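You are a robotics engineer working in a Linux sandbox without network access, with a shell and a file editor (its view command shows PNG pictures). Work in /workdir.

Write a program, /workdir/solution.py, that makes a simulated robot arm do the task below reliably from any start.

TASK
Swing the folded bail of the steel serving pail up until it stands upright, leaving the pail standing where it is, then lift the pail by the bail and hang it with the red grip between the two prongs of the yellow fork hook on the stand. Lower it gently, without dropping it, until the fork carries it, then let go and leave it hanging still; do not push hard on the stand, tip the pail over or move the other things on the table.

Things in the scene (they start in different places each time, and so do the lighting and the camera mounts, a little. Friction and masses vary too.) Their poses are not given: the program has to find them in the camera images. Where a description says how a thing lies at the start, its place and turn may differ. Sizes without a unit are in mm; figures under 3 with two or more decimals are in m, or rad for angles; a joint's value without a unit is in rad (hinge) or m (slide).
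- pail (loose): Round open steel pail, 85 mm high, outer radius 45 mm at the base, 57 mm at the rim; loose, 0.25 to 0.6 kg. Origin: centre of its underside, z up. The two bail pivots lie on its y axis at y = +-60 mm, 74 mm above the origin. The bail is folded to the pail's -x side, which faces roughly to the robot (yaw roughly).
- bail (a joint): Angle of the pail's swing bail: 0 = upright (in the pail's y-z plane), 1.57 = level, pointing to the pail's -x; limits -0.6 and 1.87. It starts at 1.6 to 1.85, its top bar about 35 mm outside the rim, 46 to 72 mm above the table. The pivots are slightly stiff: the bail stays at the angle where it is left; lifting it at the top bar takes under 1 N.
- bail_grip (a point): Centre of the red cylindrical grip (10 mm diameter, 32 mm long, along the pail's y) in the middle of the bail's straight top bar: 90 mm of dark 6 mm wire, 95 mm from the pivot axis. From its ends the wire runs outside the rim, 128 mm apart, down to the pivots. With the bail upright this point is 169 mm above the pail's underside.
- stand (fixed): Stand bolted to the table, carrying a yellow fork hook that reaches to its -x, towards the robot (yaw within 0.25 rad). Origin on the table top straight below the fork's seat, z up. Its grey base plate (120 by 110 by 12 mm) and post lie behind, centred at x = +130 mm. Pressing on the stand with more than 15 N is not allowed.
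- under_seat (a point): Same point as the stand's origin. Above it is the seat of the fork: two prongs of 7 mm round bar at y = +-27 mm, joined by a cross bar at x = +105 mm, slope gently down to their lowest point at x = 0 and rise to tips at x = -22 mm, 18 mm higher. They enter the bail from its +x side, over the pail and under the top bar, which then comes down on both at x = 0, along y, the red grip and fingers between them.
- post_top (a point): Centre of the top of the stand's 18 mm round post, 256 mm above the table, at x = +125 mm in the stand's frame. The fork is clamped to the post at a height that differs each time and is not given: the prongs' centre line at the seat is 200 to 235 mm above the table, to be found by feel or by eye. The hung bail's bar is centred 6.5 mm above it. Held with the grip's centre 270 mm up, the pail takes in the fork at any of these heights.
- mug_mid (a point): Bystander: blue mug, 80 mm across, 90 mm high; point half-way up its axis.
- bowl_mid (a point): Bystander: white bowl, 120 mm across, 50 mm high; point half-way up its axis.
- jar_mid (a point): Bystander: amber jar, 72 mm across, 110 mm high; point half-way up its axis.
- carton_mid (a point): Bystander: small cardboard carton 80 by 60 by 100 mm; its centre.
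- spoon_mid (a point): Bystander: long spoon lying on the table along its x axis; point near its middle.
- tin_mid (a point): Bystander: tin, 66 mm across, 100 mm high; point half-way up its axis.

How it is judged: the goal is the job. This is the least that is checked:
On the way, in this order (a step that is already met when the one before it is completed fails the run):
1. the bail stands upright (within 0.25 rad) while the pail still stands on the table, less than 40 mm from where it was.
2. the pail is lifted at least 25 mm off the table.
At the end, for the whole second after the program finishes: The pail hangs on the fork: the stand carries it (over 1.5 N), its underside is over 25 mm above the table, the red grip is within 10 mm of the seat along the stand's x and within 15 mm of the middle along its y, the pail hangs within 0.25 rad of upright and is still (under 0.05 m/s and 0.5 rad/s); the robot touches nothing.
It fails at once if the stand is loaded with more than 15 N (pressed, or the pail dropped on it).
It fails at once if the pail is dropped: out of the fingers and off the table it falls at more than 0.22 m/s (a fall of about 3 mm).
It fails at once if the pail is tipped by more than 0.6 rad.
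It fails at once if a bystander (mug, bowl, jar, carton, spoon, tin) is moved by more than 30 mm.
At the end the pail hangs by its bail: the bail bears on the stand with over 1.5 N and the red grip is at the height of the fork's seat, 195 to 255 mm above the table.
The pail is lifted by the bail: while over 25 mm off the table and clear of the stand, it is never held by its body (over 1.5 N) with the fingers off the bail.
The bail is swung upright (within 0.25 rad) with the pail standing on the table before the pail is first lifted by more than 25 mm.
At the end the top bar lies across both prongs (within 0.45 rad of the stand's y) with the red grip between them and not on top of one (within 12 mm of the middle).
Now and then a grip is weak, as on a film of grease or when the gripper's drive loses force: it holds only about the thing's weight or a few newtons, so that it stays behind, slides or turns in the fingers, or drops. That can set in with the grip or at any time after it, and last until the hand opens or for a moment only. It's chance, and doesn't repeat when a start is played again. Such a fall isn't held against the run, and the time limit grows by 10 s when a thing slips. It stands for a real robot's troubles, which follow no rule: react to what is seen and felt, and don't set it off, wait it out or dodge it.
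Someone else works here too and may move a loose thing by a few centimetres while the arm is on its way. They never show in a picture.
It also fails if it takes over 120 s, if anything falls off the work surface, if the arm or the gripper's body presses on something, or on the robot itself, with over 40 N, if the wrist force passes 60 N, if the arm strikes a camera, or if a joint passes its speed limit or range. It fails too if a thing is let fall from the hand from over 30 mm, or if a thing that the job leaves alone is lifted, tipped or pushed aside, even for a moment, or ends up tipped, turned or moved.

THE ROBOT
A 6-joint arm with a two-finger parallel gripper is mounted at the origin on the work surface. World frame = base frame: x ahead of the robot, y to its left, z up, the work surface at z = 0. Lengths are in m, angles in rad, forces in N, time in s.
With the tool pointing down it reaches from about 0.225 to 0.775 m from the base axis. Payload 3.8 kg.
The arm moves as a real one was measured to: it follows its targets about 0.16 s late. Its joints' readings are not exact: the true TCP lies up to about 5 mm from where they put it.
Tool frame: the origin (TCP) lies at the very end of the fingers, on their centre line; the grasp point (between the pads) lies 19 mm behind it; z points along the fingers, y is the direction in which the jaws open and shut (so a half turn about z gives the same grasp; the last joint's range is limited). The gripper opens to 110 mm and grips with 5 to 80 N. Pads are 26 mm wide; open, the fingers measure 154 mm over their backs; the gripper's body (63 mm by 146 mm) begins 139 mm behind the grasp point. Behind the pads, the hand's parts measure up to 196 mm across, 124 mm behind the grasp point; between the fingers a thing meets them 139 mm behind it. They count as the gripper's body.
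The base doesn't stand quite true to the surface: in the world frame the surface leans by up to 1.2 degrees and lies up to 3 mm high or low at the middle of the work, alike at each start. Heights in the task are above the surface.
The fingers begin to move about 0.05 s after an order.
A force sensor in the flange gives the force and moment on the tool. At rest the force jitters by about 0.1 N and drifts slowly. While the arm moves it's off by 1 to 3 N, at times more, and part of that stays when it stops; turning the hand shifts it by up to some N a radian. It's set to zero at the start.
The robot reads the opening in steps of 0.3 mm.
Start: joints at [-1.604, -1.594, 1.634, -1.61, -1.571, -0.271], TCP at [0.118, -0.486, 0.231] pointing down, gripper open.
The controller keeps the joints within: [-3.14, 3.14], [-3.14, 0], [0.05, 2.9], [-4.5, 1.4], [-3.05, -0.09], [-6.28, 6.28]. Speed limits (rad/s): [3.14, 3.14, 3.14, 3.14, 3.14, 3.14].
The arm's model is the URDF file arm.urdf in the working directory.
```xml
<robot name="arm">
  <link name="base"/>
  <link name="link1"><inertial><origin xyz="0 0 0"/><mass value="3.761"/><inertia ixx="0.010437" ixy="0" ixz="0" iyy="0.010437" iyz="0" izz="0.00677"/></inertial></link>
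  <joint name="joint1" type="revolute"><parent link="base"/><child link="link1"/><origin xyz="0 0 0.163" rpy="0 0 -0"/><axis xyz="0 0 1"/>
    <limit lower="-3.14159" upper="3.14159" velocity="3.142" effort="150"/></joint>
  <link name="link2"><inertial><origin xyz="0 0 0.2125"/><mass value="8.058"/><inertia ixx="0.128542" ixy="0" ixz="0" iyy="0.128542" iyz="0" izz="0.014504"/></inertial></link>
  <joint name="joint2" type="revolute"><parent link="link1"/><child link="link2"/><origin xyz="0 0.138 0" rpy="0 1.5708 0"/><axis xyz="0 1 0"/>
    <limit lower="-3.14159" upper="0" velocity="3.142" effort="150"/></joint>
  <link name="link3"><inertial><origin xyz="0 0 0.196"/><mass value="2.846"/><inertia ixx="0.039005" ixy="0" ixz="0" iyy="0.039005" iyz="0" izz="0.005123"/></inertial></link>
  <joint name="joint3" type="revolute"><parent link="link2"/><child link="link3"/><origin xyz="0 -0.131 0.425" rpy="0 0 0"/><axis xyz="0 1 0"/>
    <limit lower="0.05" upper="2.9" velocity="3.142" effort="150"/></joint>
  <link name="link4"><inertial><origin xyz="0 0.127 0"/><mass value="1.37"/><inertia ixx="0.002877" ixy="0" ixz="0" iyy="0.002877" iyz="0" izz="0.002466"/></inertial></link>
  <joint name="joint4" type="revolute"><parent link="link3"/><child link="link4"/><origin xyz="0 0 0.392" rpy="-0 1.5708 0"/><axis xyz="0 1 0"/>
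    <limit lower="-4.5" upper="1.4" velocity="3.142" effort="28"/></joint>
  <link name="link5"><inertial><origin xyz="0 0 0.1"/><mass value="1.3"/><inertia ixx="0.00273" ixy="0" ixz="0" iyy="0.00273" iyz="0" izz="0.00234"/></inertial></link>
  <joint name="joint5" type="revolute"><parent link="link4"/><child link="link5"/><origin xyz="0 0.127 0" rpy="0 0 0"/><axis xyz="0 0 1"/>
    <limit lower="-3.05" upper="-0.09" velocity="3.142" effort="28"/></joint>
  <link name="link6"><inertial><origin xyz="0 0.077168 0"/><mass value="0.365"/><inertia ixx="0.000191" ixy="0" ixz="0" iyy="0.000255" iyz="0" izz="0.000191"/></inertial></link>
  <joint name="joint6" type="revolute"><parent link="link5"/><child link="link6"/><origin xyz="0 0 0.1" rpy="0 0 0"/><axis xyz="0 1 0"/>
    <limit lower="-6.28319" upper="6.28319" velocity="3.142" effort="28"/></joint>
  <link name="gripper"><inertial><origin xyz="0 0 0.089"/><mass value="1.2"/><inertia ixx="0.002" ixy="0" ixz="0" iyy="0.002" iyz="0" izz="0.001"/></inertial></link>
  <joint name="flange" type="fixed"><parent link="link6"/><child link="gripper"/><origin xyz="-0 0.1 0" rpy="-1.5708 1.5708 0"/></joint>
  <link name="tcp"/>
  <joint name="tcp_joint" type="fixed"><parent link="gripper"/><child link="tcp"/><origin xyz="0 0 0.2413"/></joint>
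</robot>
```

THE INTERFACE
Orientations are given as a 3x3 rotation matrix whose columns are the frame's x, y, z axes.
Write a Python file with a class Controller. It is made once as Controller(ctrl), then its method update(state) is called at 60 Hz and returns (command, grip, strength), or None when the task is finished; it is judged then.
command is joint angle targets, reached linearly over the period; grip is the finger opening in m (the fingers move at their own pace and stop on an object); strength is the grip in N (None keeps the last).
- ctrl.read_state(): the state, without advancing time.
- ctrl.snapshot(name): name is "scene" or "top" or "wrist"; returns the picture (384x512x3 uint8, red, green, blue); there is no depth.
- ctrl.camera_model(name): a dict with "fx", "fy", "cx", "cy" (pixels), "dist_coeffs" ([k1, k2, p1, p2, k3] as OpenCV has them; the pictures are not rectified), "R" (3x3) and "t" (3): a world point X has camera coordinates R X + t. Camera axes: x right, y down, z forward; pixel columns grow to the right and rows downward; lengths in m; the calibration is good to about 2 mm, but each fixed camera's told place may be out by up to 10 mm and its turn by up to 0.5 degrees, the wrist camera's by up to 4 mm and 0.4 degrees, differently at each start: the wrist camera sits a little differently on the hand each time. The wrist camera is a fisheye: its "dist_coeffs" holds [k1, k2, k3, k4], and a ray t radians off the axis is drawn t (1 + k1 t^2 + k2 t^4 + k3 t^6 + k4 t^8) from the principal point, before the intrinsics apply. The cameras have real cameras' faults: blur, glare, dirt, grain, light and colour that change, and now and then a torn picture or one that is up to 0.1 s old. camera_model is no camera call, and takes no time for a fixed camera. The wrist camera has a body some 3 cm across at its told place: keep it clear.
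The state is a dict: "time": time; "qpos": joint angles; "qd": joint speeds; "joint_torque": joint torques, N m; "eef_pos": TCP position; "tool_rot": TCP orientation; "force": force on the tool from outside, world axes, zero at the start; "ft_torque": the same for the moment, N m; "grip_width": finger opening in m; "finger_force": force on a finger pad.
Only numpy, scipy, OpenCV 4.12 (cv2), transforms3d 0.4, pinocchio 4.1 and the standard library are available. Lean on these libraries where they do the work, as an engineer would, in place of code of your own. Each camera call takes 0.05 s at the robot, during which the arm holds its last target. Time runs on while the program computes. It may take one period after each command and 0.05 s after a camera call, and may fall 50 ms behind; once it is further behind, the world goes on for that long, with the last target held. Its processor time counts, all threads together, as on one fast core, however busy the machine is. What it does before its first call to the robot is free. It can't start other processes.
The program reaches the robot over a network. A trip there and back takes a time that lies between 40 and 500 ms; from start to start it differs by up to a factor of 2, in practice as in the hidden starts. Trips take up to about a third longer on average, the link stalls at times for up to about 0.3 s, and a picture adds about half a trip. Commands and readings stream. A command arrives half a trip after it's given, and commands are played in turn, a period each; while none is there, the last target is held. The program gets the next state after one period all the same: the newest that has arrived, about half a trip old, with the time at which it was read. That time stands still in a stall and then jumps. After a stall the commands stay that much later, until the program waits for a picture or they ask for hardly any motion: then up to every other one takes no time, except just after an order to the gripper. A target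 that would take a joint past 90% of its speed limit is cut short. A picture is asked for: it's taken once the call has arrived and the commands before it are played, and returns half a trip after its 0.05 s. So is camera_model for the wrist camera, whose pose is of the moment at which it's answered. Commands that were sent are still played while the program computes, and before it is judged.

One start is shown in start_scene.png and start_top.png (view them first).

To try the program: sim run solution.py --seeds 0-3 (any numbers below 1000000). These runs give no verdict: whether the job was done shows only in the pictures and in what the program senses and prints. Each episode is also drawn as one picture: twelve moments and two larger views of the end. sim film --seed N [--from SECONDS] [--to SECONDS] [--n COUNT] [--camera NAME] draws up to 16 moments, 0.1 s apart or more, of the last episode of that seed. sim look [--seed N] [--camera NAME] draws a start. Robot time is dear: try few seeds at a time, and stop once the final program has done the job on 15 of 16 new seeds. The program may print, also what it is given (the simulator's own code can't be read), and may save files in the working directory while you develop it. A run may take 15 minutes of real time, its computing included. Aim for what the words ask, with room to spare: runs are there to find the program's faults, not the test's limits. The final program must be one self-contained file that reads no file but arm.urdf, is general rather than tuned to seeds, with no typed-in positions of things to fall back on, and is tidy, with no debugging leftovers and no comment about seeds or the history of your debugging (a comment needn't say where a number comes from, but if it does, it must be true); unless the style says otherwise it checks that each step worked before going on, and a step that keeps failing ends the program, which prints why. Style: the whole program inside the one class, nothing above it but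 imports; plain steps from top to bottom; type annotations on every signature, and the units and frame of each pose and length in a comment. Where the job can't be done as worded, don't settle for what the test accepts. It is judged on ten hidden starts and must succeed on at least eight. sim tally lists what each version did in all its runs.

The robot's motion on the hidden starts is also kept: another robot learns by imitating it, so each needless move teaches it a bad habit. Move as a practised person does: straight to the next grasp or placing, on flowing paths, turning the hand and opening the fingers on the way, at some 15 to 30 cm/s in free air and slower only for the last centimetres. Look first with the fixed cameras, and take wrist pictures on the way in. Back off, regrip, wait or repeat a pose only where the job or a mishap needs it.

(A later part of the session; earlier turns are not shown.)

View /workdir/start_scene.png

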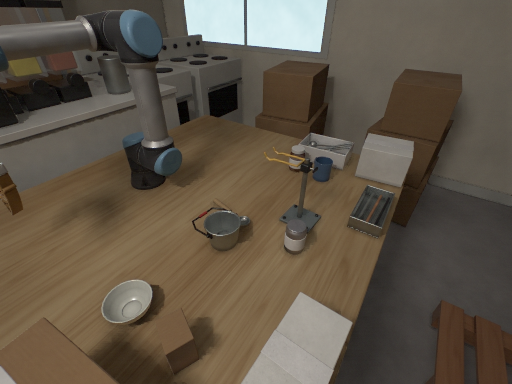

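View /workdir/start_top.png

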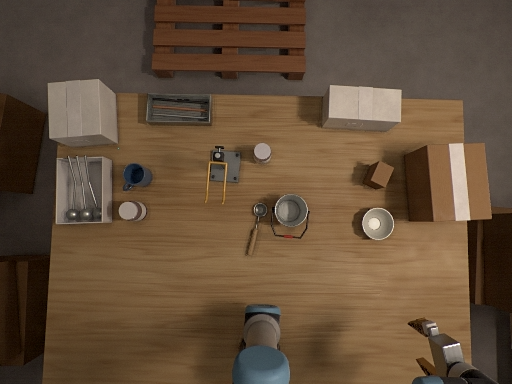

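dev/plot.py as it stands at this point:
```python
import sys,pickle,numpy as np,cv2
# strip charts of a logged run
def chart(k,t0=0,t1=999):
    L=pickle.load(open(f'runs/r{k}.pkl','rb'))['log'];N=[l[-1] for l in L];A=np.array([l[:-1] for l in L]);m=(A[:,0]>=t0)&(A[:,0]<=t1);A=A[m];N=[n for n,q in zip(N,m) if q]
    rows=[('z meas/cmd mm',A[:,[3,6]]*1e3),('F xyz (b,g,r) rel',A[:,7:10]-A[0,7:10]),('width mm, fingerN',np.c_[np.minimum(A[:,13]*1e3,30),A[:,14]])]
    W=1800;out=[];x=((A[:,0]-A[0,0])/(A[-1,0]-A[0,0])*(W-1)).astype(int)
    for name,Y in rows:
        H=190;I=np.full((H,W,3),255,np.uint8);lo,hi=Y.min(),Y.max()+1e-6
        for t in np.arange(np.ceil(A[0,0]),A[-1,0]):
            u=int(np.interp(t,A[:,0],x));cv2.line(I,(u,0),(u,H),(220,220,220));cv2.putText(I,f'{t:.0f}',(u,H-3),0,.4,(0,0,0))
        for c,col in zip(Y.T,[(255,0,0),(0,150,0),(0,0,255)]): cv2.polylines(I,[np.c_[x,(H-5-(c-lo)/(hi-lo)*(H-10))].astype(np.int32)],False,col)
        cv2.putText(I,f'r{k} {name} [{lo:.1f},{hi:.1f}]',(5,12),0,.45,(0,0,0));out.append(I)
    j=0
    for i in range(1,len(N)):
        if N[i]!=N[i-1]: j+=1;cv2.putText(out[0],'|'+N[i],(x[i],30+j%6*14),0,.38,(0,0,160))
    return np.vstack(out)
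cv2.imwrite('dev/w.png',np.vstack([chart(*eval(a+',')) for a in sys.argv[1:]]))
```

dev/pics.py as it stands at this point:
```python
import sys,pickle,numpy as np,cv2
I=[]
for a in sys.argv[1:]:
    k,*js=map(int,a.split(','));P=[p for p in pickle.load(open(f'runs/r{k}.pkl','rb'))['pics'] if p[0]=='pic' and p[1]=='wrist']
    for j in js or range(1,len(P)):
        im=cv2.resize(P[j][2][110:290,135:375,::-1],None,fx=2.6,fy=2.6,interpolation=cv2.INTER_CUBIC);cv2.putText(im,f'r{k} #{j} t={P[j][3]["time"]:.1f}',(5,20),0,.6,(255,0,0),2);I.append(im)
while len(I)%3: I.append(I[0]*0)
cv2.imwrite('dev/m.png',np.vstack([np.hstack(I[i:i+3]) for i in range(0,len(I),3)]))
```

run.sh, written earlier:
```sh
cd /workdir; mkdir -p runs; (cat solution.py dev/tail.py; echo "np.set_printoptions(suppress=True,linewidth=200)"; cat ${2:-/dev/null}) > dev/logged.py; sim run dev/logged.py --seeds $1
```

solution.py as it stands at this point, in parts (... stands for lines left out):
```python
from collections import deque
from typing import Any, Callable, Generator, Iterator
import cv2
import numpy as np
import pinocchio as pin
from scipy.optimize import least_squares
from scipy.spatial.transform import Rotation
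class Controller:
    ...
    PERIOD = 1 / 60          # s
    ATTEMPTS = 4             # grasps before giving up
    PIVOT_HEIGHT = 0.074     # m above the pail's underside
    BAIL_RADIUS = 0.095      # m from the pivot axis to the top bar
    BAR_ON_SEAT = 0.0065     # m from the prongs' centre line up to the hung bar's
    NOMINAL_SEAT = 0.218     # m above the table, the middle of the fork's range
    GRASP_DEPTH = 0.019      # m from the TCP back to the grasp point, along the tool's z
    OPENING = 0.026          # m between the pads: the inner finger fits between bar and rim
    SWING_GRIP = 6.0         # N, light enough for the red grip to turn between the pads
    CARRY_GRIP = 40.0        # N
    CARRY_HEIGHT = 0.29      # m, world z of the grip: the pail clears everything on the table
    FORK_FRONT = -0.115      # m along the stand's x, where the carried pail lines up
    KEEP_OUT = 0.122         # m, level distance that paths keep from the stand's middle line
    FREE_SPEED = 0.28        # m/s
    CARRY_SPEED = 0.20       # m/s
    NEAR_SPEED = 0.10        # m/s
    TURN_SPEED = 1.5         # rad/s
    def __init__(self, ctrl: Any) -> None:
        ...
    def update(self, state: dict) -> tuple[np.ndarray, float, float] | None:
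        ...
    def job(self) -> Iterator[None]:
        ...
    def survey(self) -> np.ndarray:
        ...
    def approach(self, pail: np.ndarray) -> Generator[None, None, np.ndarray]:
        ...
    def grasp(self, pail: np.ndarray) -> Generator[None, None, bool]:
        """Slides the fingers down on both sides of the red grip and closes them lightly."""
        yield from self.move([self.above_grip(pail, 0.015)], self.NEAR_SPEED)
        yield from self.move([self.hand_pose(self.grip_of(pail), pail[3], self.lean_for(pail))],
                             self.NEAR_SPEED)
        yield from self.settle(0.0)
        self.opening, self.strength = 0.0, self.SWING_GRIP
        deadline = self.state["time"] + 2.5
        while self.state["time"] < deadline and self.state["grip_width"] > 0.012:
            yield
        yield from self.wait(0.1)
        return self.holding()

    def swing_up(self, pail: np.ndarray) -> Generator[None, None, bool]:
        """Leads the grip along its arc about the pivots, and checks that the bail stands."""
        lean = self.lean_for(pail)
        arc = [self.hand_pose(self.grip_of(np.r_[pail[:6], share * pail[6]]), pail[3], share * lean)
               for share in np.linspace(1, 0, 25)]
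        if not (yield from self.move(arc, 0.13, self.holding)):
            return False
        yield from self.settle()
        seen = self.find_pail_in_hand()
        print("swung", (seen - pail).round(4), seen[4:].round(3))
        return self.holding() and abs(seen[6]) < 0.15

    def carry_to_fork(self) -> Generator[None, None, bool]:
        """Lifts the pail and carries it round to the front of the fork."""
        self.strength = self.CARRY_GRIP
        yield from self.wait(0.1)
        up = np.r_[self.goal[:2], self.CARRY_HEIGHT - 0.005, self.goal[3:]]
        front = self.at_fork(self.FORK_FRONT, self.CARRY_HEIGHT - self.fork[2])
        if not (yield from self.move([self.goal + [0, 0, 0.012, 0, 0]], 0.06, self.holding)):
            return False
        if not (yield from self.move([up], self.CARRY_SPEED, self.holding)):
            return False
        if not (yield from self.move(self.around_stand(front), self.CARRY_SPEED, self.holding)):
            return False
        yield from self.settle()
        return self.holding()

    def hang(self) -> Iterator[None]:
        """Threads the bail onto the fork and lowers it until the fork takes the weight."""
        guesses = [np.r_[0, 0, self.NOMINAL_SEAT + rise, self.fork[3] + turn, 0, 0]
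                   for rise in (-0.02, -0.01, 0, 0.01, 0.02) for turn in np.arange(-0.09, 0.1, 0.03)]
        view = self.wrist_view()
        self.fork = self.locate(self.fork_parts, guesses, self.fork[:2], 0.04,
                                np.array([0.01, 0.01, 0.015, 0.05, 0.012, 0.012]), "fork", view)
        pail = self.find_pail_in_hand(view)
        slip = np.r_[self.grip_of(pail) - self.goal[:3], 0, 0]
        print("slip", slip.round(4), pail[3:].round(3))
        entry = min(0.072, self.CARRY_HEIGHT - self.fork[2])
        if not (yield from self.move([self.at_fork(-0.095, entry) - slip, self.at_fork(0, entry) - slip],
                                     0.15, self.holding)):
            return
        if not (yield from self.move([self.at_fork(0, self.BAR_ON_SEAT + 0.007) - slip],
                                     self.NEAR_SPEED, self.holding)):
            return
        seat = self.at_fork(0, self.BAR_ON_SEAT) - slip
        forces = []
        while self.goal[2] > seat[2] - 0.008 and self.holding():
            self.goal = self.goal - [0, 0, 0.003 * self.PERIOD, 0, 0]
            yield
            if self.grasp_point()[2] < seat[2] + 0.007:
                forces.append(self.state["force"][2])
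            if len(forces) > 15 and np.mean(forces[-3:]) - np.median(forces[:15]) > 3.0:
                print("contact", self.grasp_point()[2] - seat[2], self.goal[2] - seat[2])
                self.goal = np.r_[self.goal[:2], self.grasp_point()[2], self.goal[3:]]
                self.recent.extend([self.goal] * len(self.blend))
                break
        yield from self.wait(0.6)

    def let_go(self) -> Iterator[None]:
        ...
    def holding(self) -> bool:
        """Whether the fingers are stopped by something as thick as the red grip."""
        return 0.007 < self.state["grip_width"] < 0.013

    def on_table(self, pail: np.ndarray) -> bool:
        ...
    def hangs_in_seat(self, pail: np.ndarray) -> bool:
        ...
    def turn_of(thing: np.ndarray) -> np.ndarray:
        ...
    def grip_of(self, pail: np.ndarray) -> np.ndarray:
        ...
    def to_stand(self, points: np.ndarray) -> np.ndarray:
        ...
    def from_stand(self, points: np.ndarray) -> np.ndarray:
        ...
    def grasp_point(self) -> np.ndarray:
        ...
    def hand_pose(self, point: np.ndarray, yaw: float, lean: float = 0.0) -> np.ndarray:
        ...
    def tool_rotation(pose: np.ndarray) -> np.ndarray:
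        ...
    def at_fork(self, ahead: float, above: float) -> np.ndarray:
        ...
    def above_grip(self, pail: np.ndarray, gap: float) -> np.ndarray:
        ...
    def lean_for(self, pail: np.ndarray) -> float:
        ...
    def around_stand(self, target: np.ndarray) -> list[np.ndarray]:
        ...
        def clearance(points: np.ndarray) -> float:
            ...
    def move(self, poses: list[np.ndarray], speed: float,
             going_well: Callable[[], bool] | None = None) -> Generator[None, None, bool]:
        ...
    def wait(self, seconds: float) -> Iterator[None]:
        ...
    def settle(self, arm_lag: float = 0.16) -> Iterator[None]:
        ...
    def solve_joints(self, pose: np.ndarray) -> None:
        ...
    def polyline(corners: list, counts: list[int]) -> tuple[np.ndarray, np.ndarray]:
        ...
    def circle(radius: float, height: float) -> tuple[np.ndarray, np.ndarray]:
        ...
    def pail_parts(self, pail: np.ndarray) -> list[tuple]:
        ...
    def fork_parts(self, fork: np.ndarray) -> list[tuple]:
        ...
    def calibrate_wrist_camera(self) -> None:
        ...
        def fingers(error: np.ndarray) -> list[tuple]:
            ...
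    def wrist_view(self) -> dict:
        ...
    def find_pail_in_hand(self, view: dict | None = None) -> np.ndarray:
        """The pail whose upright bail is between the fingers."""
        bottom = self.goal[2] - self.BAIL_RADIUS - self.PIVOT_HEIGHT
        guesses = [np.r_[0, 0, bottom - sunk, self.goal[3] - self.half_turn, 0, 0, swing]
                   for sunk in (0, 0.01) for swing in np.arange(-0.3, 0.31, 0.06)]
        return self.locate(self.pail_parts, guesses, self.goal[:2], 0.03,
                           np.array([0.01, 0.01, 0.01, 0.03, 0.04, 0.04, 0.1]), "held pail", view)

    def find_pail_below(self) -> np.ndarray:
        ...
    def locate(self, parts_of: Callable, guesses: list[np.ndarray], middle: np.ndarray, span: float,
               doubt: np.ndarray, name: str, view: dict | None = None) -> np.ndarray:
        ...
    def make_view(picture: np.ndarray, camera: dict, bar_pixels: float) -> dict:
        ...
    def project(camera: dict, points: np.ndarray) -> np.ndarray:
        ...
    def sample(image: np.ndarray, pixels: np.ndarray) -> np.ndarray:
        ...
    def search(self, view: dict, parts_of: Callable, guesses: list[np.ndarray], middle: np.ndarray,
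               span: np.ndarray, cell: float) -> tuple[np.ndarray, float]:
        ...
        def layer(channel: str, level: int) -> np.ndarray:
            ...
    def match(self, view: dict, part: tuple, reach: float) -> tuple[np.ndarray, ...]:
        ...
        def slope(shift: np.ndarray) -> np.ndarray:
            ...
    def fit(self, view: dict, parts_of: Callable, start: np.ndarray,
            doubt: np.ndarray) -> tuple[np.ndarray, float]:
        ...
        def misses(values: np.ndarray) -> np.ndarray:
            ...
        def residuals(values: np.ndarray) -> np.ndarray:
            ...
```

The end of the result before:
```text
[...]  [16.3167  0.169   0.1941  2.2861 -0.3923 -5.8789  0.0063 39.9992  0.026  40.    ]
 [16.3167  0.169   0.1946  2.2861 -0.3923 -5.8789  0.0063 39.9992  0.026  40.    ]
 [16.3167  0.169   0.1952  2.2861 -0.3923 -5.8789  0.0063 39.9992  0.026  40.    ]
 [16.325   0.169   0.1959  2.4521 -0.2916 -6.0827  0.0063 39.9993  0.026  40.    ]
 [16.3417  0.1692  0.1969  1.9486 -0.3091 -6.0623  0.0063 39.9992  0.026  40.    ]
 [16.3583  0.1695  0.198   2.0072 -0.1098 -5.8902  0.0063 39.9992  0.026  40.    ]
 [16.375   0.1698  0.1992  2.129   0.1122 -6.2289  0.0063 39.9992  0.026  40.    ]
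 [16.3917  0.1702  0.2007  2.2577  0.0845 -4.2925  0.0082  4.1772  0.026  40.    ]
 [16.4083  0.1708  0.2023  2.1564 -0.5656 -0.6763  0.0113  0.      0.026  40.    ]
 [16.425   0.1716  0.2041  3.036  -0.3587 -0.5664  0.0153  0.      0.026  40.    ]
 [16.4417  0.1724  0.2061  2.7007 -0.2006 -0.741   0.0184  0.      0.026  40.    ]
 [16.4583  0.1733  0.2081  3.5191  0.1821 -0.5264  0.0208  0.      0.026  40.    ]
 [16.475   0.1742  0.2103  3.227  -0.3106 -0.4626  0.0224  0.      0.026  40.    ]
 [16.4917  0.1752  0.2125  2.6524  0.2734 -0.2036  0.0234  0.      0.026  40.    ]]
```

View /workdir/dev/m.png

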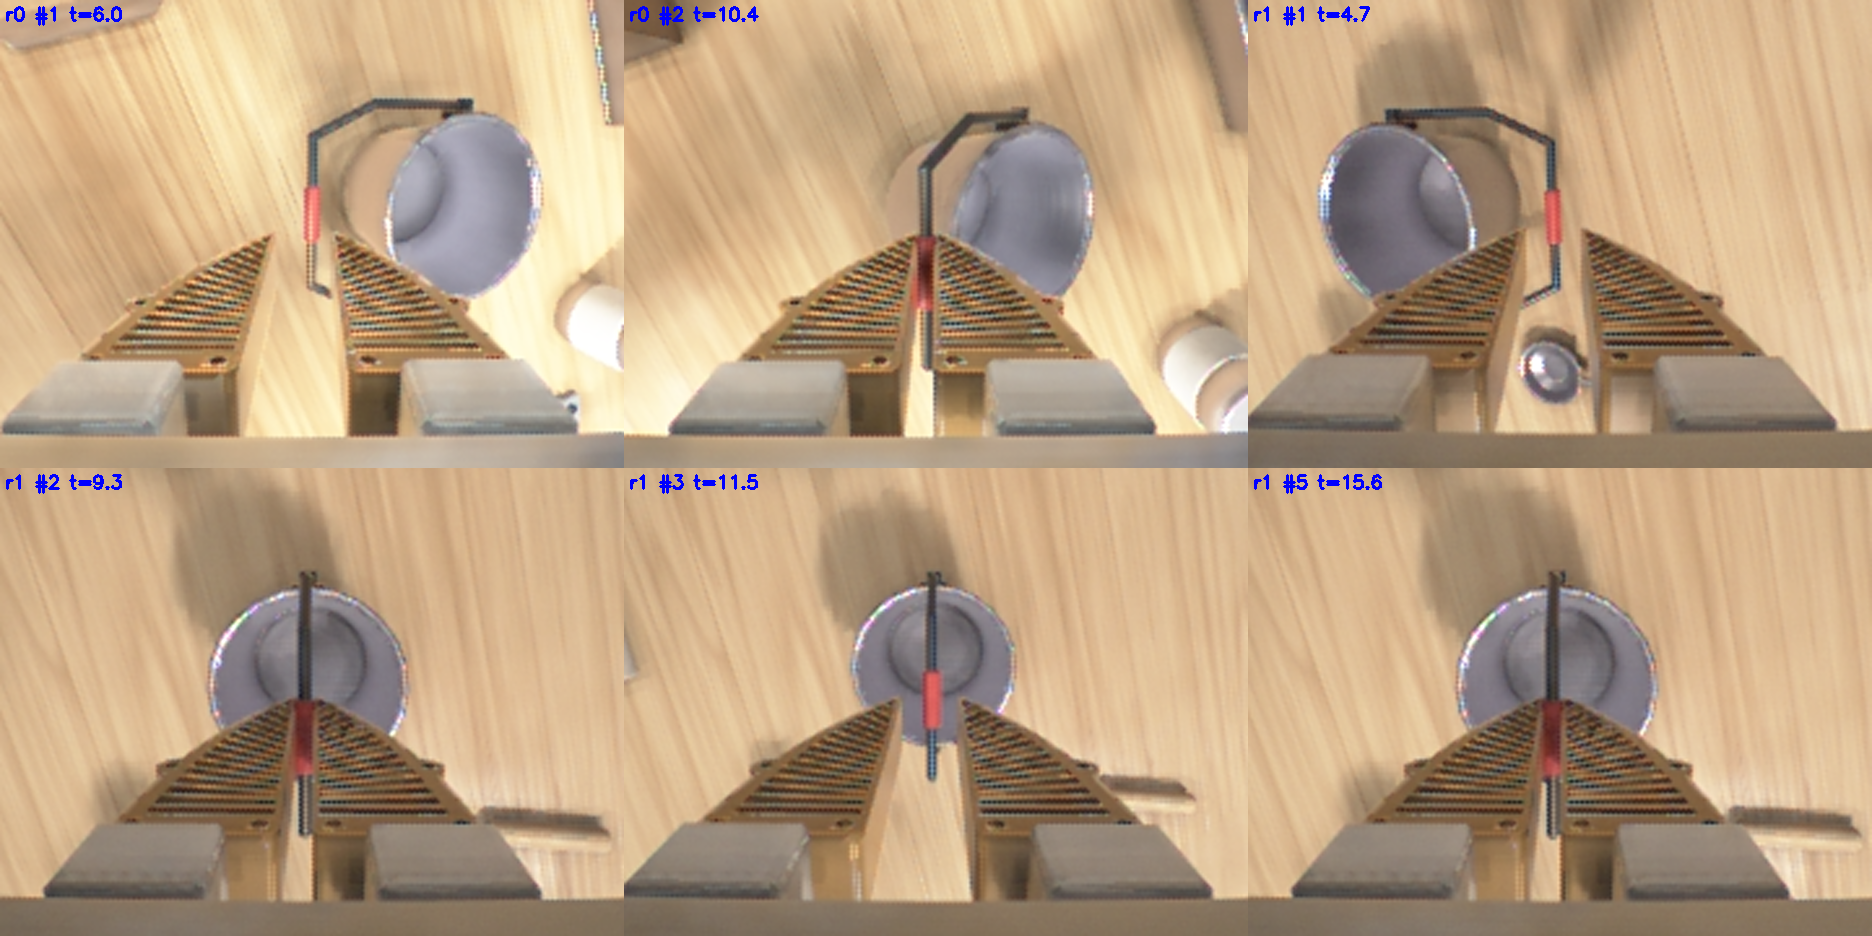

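```bash
cd /workdir; python3 - <<'E'
s=open('solution.py').read()
a=s.index('    def swing_up');b=s.index('    def carry_to_fork')
s=s[:a]+'''    def swing_up(self, pail: np.ndarray) -> Generator[None, None, bool]:
        """Leads the grip along its arc about the pivots, and checks that the bail stands."""
        lean = self.lean_for(pail)

        def on_arc(bail: float) -> np.ndarray:
            pose = self.hand_pose(self.grip_of(np.r_[pail[:6], bail]), pail[3], lean * min(bail / 0.9, 1))
            drawn_back = np.interp(bail, [0, 0.45, 1.85], [0, 0.007, 0]) * min((pail[6] - bail) / 0.3, 1)
            return pose - np.r_[drawn_back * self.tool_rotation(pose)[:, 2], 0, 0]

        angles = np.linspace(pail[6], 0, 30)
        yield from self.move([on_arc(bail) for bail in angles[angles > 0.8]], 0.11)
        self.opening = 0.0115
        yield from self.move([on_arc(bail) for bail in angles[angles <= 0.8]], 0.11)
        yield from self.settle(0.25)
        self.opening = 0.0
        yield from self.wait(0.1)
        seen = self.find_pail_in_hand()
        print("swung", (seen - pail).round(4), seen[4:].round(3))
        return self.holding() and abs(seen[6]) < 0.15

'''+s[b:]
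s=s.replace('return 0.007 < self.state["grip_width"] < 0.013','return 0.004 < self.state["grip_width"] < 0.013')
s=s.replace('yield from self.settle(0.0)','yield from self.settle(0.12)').replace('[0.01, 0.01, 0.01, 0.03, 0.04, 0.04, 0.1]','[0.01, 0.01, 0.01, 0.03, 0.01, 0.04, 0.1]')
s=s.replace('0.003 * self.PERIOD','0.001 * self.PERIOD').replace('> 3.0:','> 2.0:')
open('solution.py','w').write(s)
E
cat > dev/exp1.py <<'E'
_L=Controller
class Controller(_L):
    def carry_to_fork(s):
        for s.opening in np.r_[np.linspace(.006,.012,90),np.linspace(.012,.006,90)]: yield
        s.opening=0
        for f,d in((5,.004),(12,.0012),(40,.0008)):
            s.strength=f; yield from s.wait(.4)
            yield from s.move([s.goal-[0,0,d,0,0]],.002); yield from s.settle(.5)
            s.opening=.012; yield from s.wait(.3); yield from s.move([s.goal+[0,0,d,0,0]],.02); yield from s.settle(.3); s.opening=0
        return (yield from super().carry_to_fork())
E
bash dev/run.sh 4-5 dev/exp1.py; python3 dev/plot.py 2 3;python3 dev/pics.py 2 3
```

View /workdir/dev/w.png

View /workdir/dev/m.png

```text
seed 4: ran (30.78 s, 0.43 s of it while the program computed)
  peaks (forces smoothed over 0.04 s; joint_speed as a share of its limit): {'wrist_N': 8.61, 'joint_speed': 0.34}
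  printed:
    survey [ 0.613  0.237  0.    -0.35   0.     0.     1.72 ] 0.919407069683075 [ 0.553 -0.075  0.218 -0.16   0.     0.   ] 0.9732943773269653
    mount [ 0.0026 -0.0009 -0.001   0.0007  0.0005  0.006 ] 1.0
    pail 6.04 [ 0.62  0.24  0.   -0.35  0.    0.    1.82] 0.77 [ 0.6186  0.2404 -0.0017 -0.3726  0.0065  0.0082  1.7197] 0.97
    held pail 10.95 [ 0.62   0.241 -0.002 -0.373  0.     0.     0.   ] 0.35 [ 0.6157  0.241   0.0027 -0.4065  0.002   0.0308  0.0258] 1.0
    swung [-0.0029  0.0006  0.0044 -0.0338 -0.0045  0.0227 -1.6939] [0.002 0.031 0.026]
    fork 28.07 [ 0.559 -0.073  0.238 -0.19   0.     0.   ] 1.0 [ 0.5568 -0.0748  0.2354 -0.1653  0.015  -0.0193] 1.0
    held pail 28.07 [ 0.457 -0.043  0.121 -0.16   0.     0.    -0.3  ] 0.38 [ 0.4572 -0.0445  0.1372 -0.1423 -0.0004  0.0007 -0.306 ] 0.36
    held pail 28.68 [ 0.465 -0.045  0.111 -0.16   0.     0.    -0.24 ] 0.39 [ 0.4596 -0.0442  0.1346 -0.1605  0.0018 -0.0006 -0.284 ] 0.35
    held pail 29.26 [ 0.465 -0.045  0.111 -0.16   0.     0.    -0.24 ] 0.38 [ 0.4597 -0.044   0.1354 -0.1674  0.0031 -0.0009 -0.2815] 0.33
    Stopped: the wrist camera does not show the held pail
    saved 2
seed 5: ran (42.93 s, 0.46 s of it while the program computed)
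  peaks (forces smoothed over 0.04 s; joint_speed as a share of its limit): {'wrist_N': 8.6, 'joint_speed': 0.36}
  printed:
    survey [ 0.577 -0.186  0.    -0.28   0.     0.     1.72 ] 0.9027522206306458 [ 0.577  0.156  0.218 -0.24   0.     0.   ] 0.9924874305725098
    mount [ 0.0044  0.0012  0.0003  0.0013  0.0019 -0.004 ] 1.0
    pail 4.54 [ 0.582 -0.183  0.    -0.22   0.     0.     1.82 ] 0.77 [ 0.5814 -0.1833  0.0011 -0.235   0.0025 -0.0032  1.8643] 0.97
    held pail 9.79 [ 0.577 -0.184 -0.009 -0.235  0.     0.    -0.06 ] 0.36 [ 0.5775 -0.1866  0.0004 -0.2308 -0.0474  0.0048 -0.0177] 0.93
    swung [-0.0039 -0.0032 -0.0007  0.0041 -0.0498  0.008  -1.882 ] [-0.047  0.005 -0.018]
    fork 27.18 [ 0.575  0.16   0.228 -0.21   0.     0.   ] 1.0 [ 0.5754  0.1615  0.2258 -0.2209 -0.0028 -0.0137] 1.0
    held pail 27.18 [ 0.461  0.183  0.121 -0.24   0.     0.    -0.06 ] 0.34 [ 0.4602  0.1826  0.1207 -0.2375 -0.0335  0.032   0.0081] 0.98
    slip [ 0.0008  0.0036 -0.0005  0.      0.    ] [-0.237 -0.033  0.032  0.008]
    contact -0.002431907317226867 -0.002733333333332255
    pail 41.27 [ 0.575  0.156  0.063 -0.221  0.     0.     0.   ] 0.79 [ 0.5731  0.1547  0.0599 -0.225  -0.0515  0.0033 -0.0015] 0.86
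    final [ 0.      0.0016 -0.0037] [-0.225 -0.051  0.003 -0.002]
    Done: the pail hangs on the fork.
    saved 3
seed 4 drawn, picture: /workdir/pics/film_7_4.png
seed 5 drawn, picture: /workdir/pics/film_7_5.png
2 run
```

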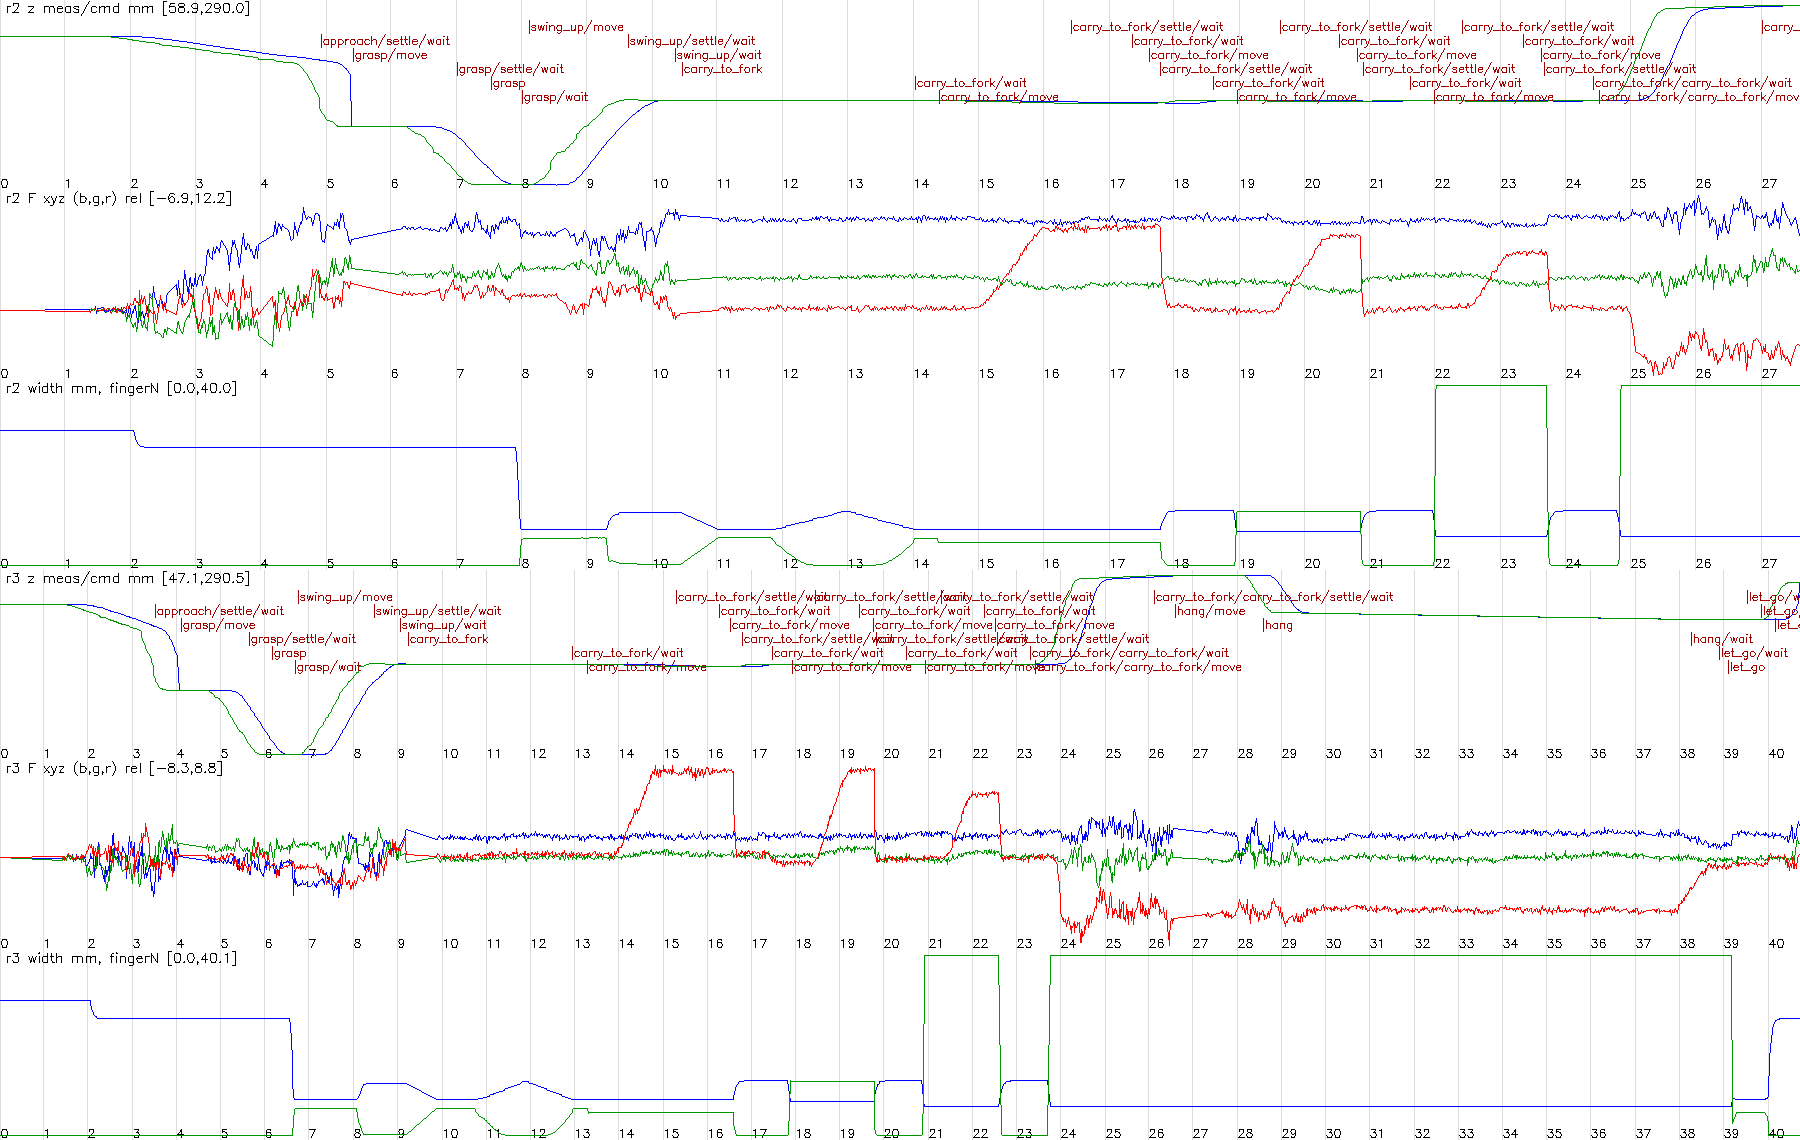

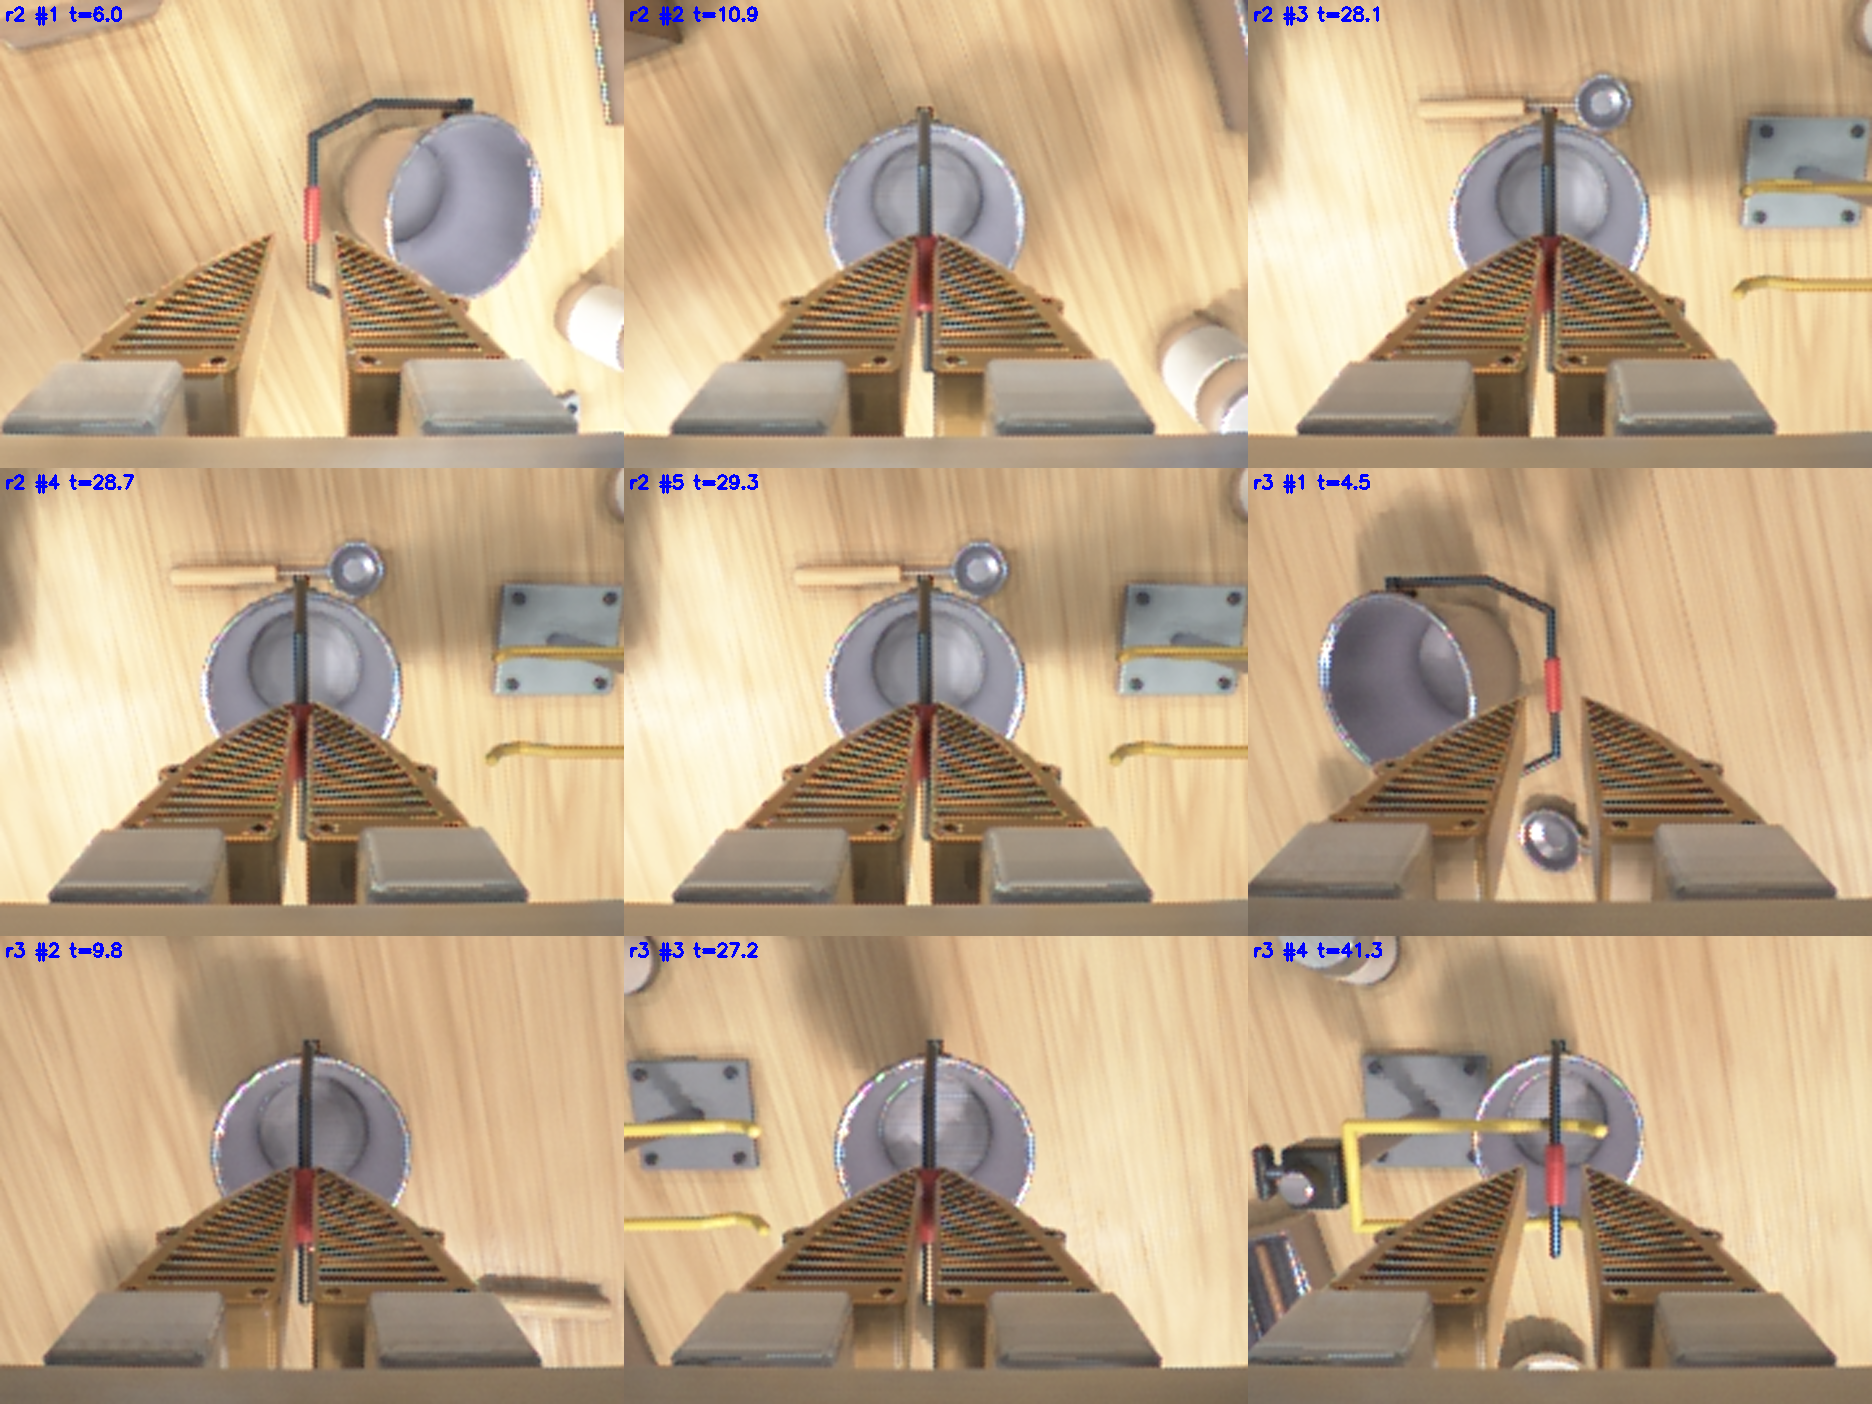

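```bash
cd /workdir; python3 -c "
import pickle,numpy as np
np.set_printoptions(suppress=True,linewidth=200,precision=2)
L=pickle.load(open('runs/r3.pkl','rb'))['log'];A=np.array([l[:-1] for l in L]);A[:,[3,6,13,15]]*=1e3
for t0,t1,s in((10.4,12.2,8),(17.8,19.9,9),(27.1,27.3,4),(29,30.6,8),(37.4,40.2,6)): print(A[(A[:,0]>t0)&(A[:,0]<t1)][::s][:,[0,3,6,7,8,9,13,14,15,16]])
"
```

```text
[[ 10.41 170.09 170.11   1.72  -0.21   0.29   7.89   6.     8.02   6.  ]
 [ 10.5  170.09 170.11   1.88   0.17   0.16   7.89   6.     8.56   6.  ]
 [ 10.65 170.09 170.11   1.73  -0.08  -0.1    7.89   6.     9.1    6.  ]
 [ 10.78 170.09 170.11   2.21  -0.3    0.22   7.89   5.09   9.64   6.  ]
 [ 10.93 170.1  170.11   1.78  -0.17   0.19   8.42   3.75  10.18   6.  ]
 [ 11.07 170.1  170.11   1.61  -0.1    0.03   8.68   2.46  10.72   6.  ]
 [ 11.17 170.1  170.11   1.85   0.08   0.35   9.21   1.47  11.26   6.  ]
 [ 11.3  170.1  170.11   1.74   0.02   0.57   9.73   0.44  11.8    6.  ]
 [ 11.47 170.11 170.11   1.73   0.13   0.25  10.26   0.    11.73   6.  ]
 [ 11.59 170.11 170.11   2.16  -0.02   0.45  10.78   0.    11.19   6.  ]
 [ 11.74 170.11 170.11   2.18   0.14   0.11  11.31   0.    10.65   6.  ]
 [ 11.87 170.11 170.11   2.12   0.04   0.52  11.84   0.    10.11   6.  ]
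 [ 12.   170.11 170.11   2.12  -0.1    0.18  11.57   0.     9.57   6.  ]
 [ 12.13 170.11 170.11   2.15  -0.2    0.19  11.05   0.     9.03   6.  ]]
[[ 17.81 170.1  170.11   1.97   0.2   -0.66  12.1    0.     0.    12.  ]
 [ 17.98 170.12 170.1    2.22  -0.05  -0.26   7.36  12.     0.    12.  ]
 [ 18.12 170.11 169.96   2.16   0.09  -0.51   7.36  12.     0.    12.  ]
 [ 18.27 170.11 169.69   1.96   0.35  -0.46   7.36  12.     0.    12.  ]
 [ 18.34 170.11 169.4    2.14  -0.04  -0.49   7.36  12.     0.    12.  ]
 [ 18.56 170.07 169.11   2.24   0.34   0.75   7.36  12.     0.    12.  ]
 [ 18.72 169.99 168.93   1.65   0.58   2.95   7.36  12.     0.    12.  ]
 [ 18.85 169.93 168.91   1.91   0.65   4.53   7.36  12.     0.    12.  ]
 [ 19.   169.86 168.91   2.03   0.56   6.42   7.36  12.     0.    12.  ]
 [ 19.17 169.8  168.91   1.9    0.64   7.85   7.36  12.     0.    12.  ]
 [ 19.31 169.8  168.91   2.04   0.87   8.32   7.36  12.     0.    12.  ]
 [ 19.48 169.79 168.91   2.25   0.71   8.47   7.36  12.    12.    12.  ]
 [ 19.61 169.8  168.91   1.86   0.71   8.3    7.36  12.    12.    12.  ]
 [ 19.77 169.8  168.94   2.15   0.71   8.42   7.36  12.    12.    12.  ]
 [ 19.88 169.07 169.51   1.65   0.42  -0.44  11.31   0.    12.    12.  ]]
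[[ 27.28 289.54 290.     2.33  -0.25  -5.45   6.31  40.     0.    40.  ]]
[[ 29.02 272.28 239.55   2.46   0.4   -5.29   6.31  40.     0.    40.  ]
 [ 29.07 266.87 239.41   2.23  -0.51  -6.56   6.31  40.     0.    40.  ]
 [ 29.29 247.57 239.28   1.93   0.4   -6.12   6.31  40.     0.    40.  ]
 [ 29.42 241.51 239.15   2.04  -0.72  -6.23   6.31  40.     0.    40.  ]
 [ 29.55 239.48 239.01   2.22  -0.16  -5.44   6.31  40.     0.    40.  ]
 [ 29.68 238.94 238.88   1.6    0.12  -4.94   6.31  40.     0.    40.  ]
 [ 29.77 238.77 238.75   1.52  -0.21  -5.47   6.31  40.     0.    40.  ]
 [ 29.93 238.57 238.61   1.29  -0.36  -4.55   6.31  40.     0.    40.  ]
 [ 30.07 238.45 238.48   1.78  -0.36  -4.88   6.31  40.     0.    40.  ]
 [ 30.17 238.36 238.35   1.74  -0.32  -5.02   6.31  40.     0.    40.  ]
 [ 30.34 238.16 238.21   1.77  -0.07  -5.17   6.31  40.     0.    40.  ]
 [ 30.48 238.01 238.08   2.13  -0.23  -4.93   6.31  40.     0.    40.  ]
 [ 30.54 237.94 237.95   2.26   0.14  -4.78   6.31  40.     0.    40.  ]]
[[ 37.43 231.08 231.13   2.03  -0.15  -4.96   6.31  40.     0.    40.  ]
 [ 37.52 231.01 231.03   2.02   0.07  -4.88   6.31  40.     0.    40.  ]
 [ 37.53 231.01 230.93   2.21   0.07  -4.92   6.31  40.     0.    40.  ]
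 [ 37.63 230.99 230.83   1.91  -0.15  -5.02   6.31  40.     0.    40.  ]
 [ 37.83 230.76 230.73   2.38   0.02  -5.53   6.31  40.     0.    40.  ]
 [ 37.92 230.62 230.63   2.55   0.04  -5.04   6.31  40.     0.    40.  ]
 [ 38.03 230.52 230.53   2.04  -0.    -4.43   6.31  40.     0.    40.  ]
 [ 38.12 230.47 230.43   1.9    0.12  -4.09   6.31  40.     0.    40.  ]
 [ 38.22 230.42 230.33   1.84  -0.1   -2.98   6.31  40.     0.    40.  ]
 [ 38.29 230.38 230.41   1.84  -0.17  -2.97   6.31  40.     0.    40.  ]
 [ 38.42 230.33 230.41   1.56  -0.36  -1.82   6.31  40.     0.    40.  ]
 [ 38.52 230.3  230.41   1.23  -0.3   -1.34   6.31  40.     0.    40.  ]
 [ 38.62 230.27 230.41   1.28  -0.17  -0.79   6.31  40.     0.    40.  ]
 [ 38.73 230.26 230.41   1.16  -0.22  -0.64   6.31  40.     0.    40.  ]
 [ 38.83 230.26 230.41   0.86  -0.36  -0.95   6.31  40.     0.    40.  ]
 [ 38.92 230.26 230.41   0.78  -0.13  -0.9    6.31  40.     0.     5.  ]
 [ 39.02 230.26 230.41   1.06  -0.32  -0.8    6.31  40.     0.     5.  ]
 [ 39.07 230.26 230.41   1.42  -0.06  -1.12   6.31  40.     5.73   5.  ]
 [ 39.17 230.26 230.41   1.11  -0.24  -0.8    6.31  40.     6.35   5.  ]
 [ 39.33 230.35 230.41   2.29   0.05  -0.48   7.89   5.     6.97   5.  ]
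 [ 39.41 230.35 230.41   2.36  -0.02  -0.69   7.89   5.     7.59   5.  ]
 [ 39.48 230.35 230.41   2.19  -0.14  -0.8    7.89   5.     8.21   5.  ]
 [ 39.57 230.35 230.41   2.41  -0.32  -0.57   7.89   5.    26.     5.  ]
 [ 39.72 230.35 230.41   2.13  -0.39  -0.48   7.89   5.    26.     5.  ]
 [ 39.83 230.35 230.43   2.1    0.15  -0.8    7.89   5.    26.     5.  ]
 [ 39.93 230.35 231.65   2.32  -0.34  -0.47   7.89   4.78  26.     5.  ]
 [ 40.03 230.36 237.74   2.     0.03   0.03  14.99   0.    26.     5.  ]
 [ 40.09 230.4  249.59   2.2   -0.16  -0.01  22.88   0.    26.     5.  ]]
```

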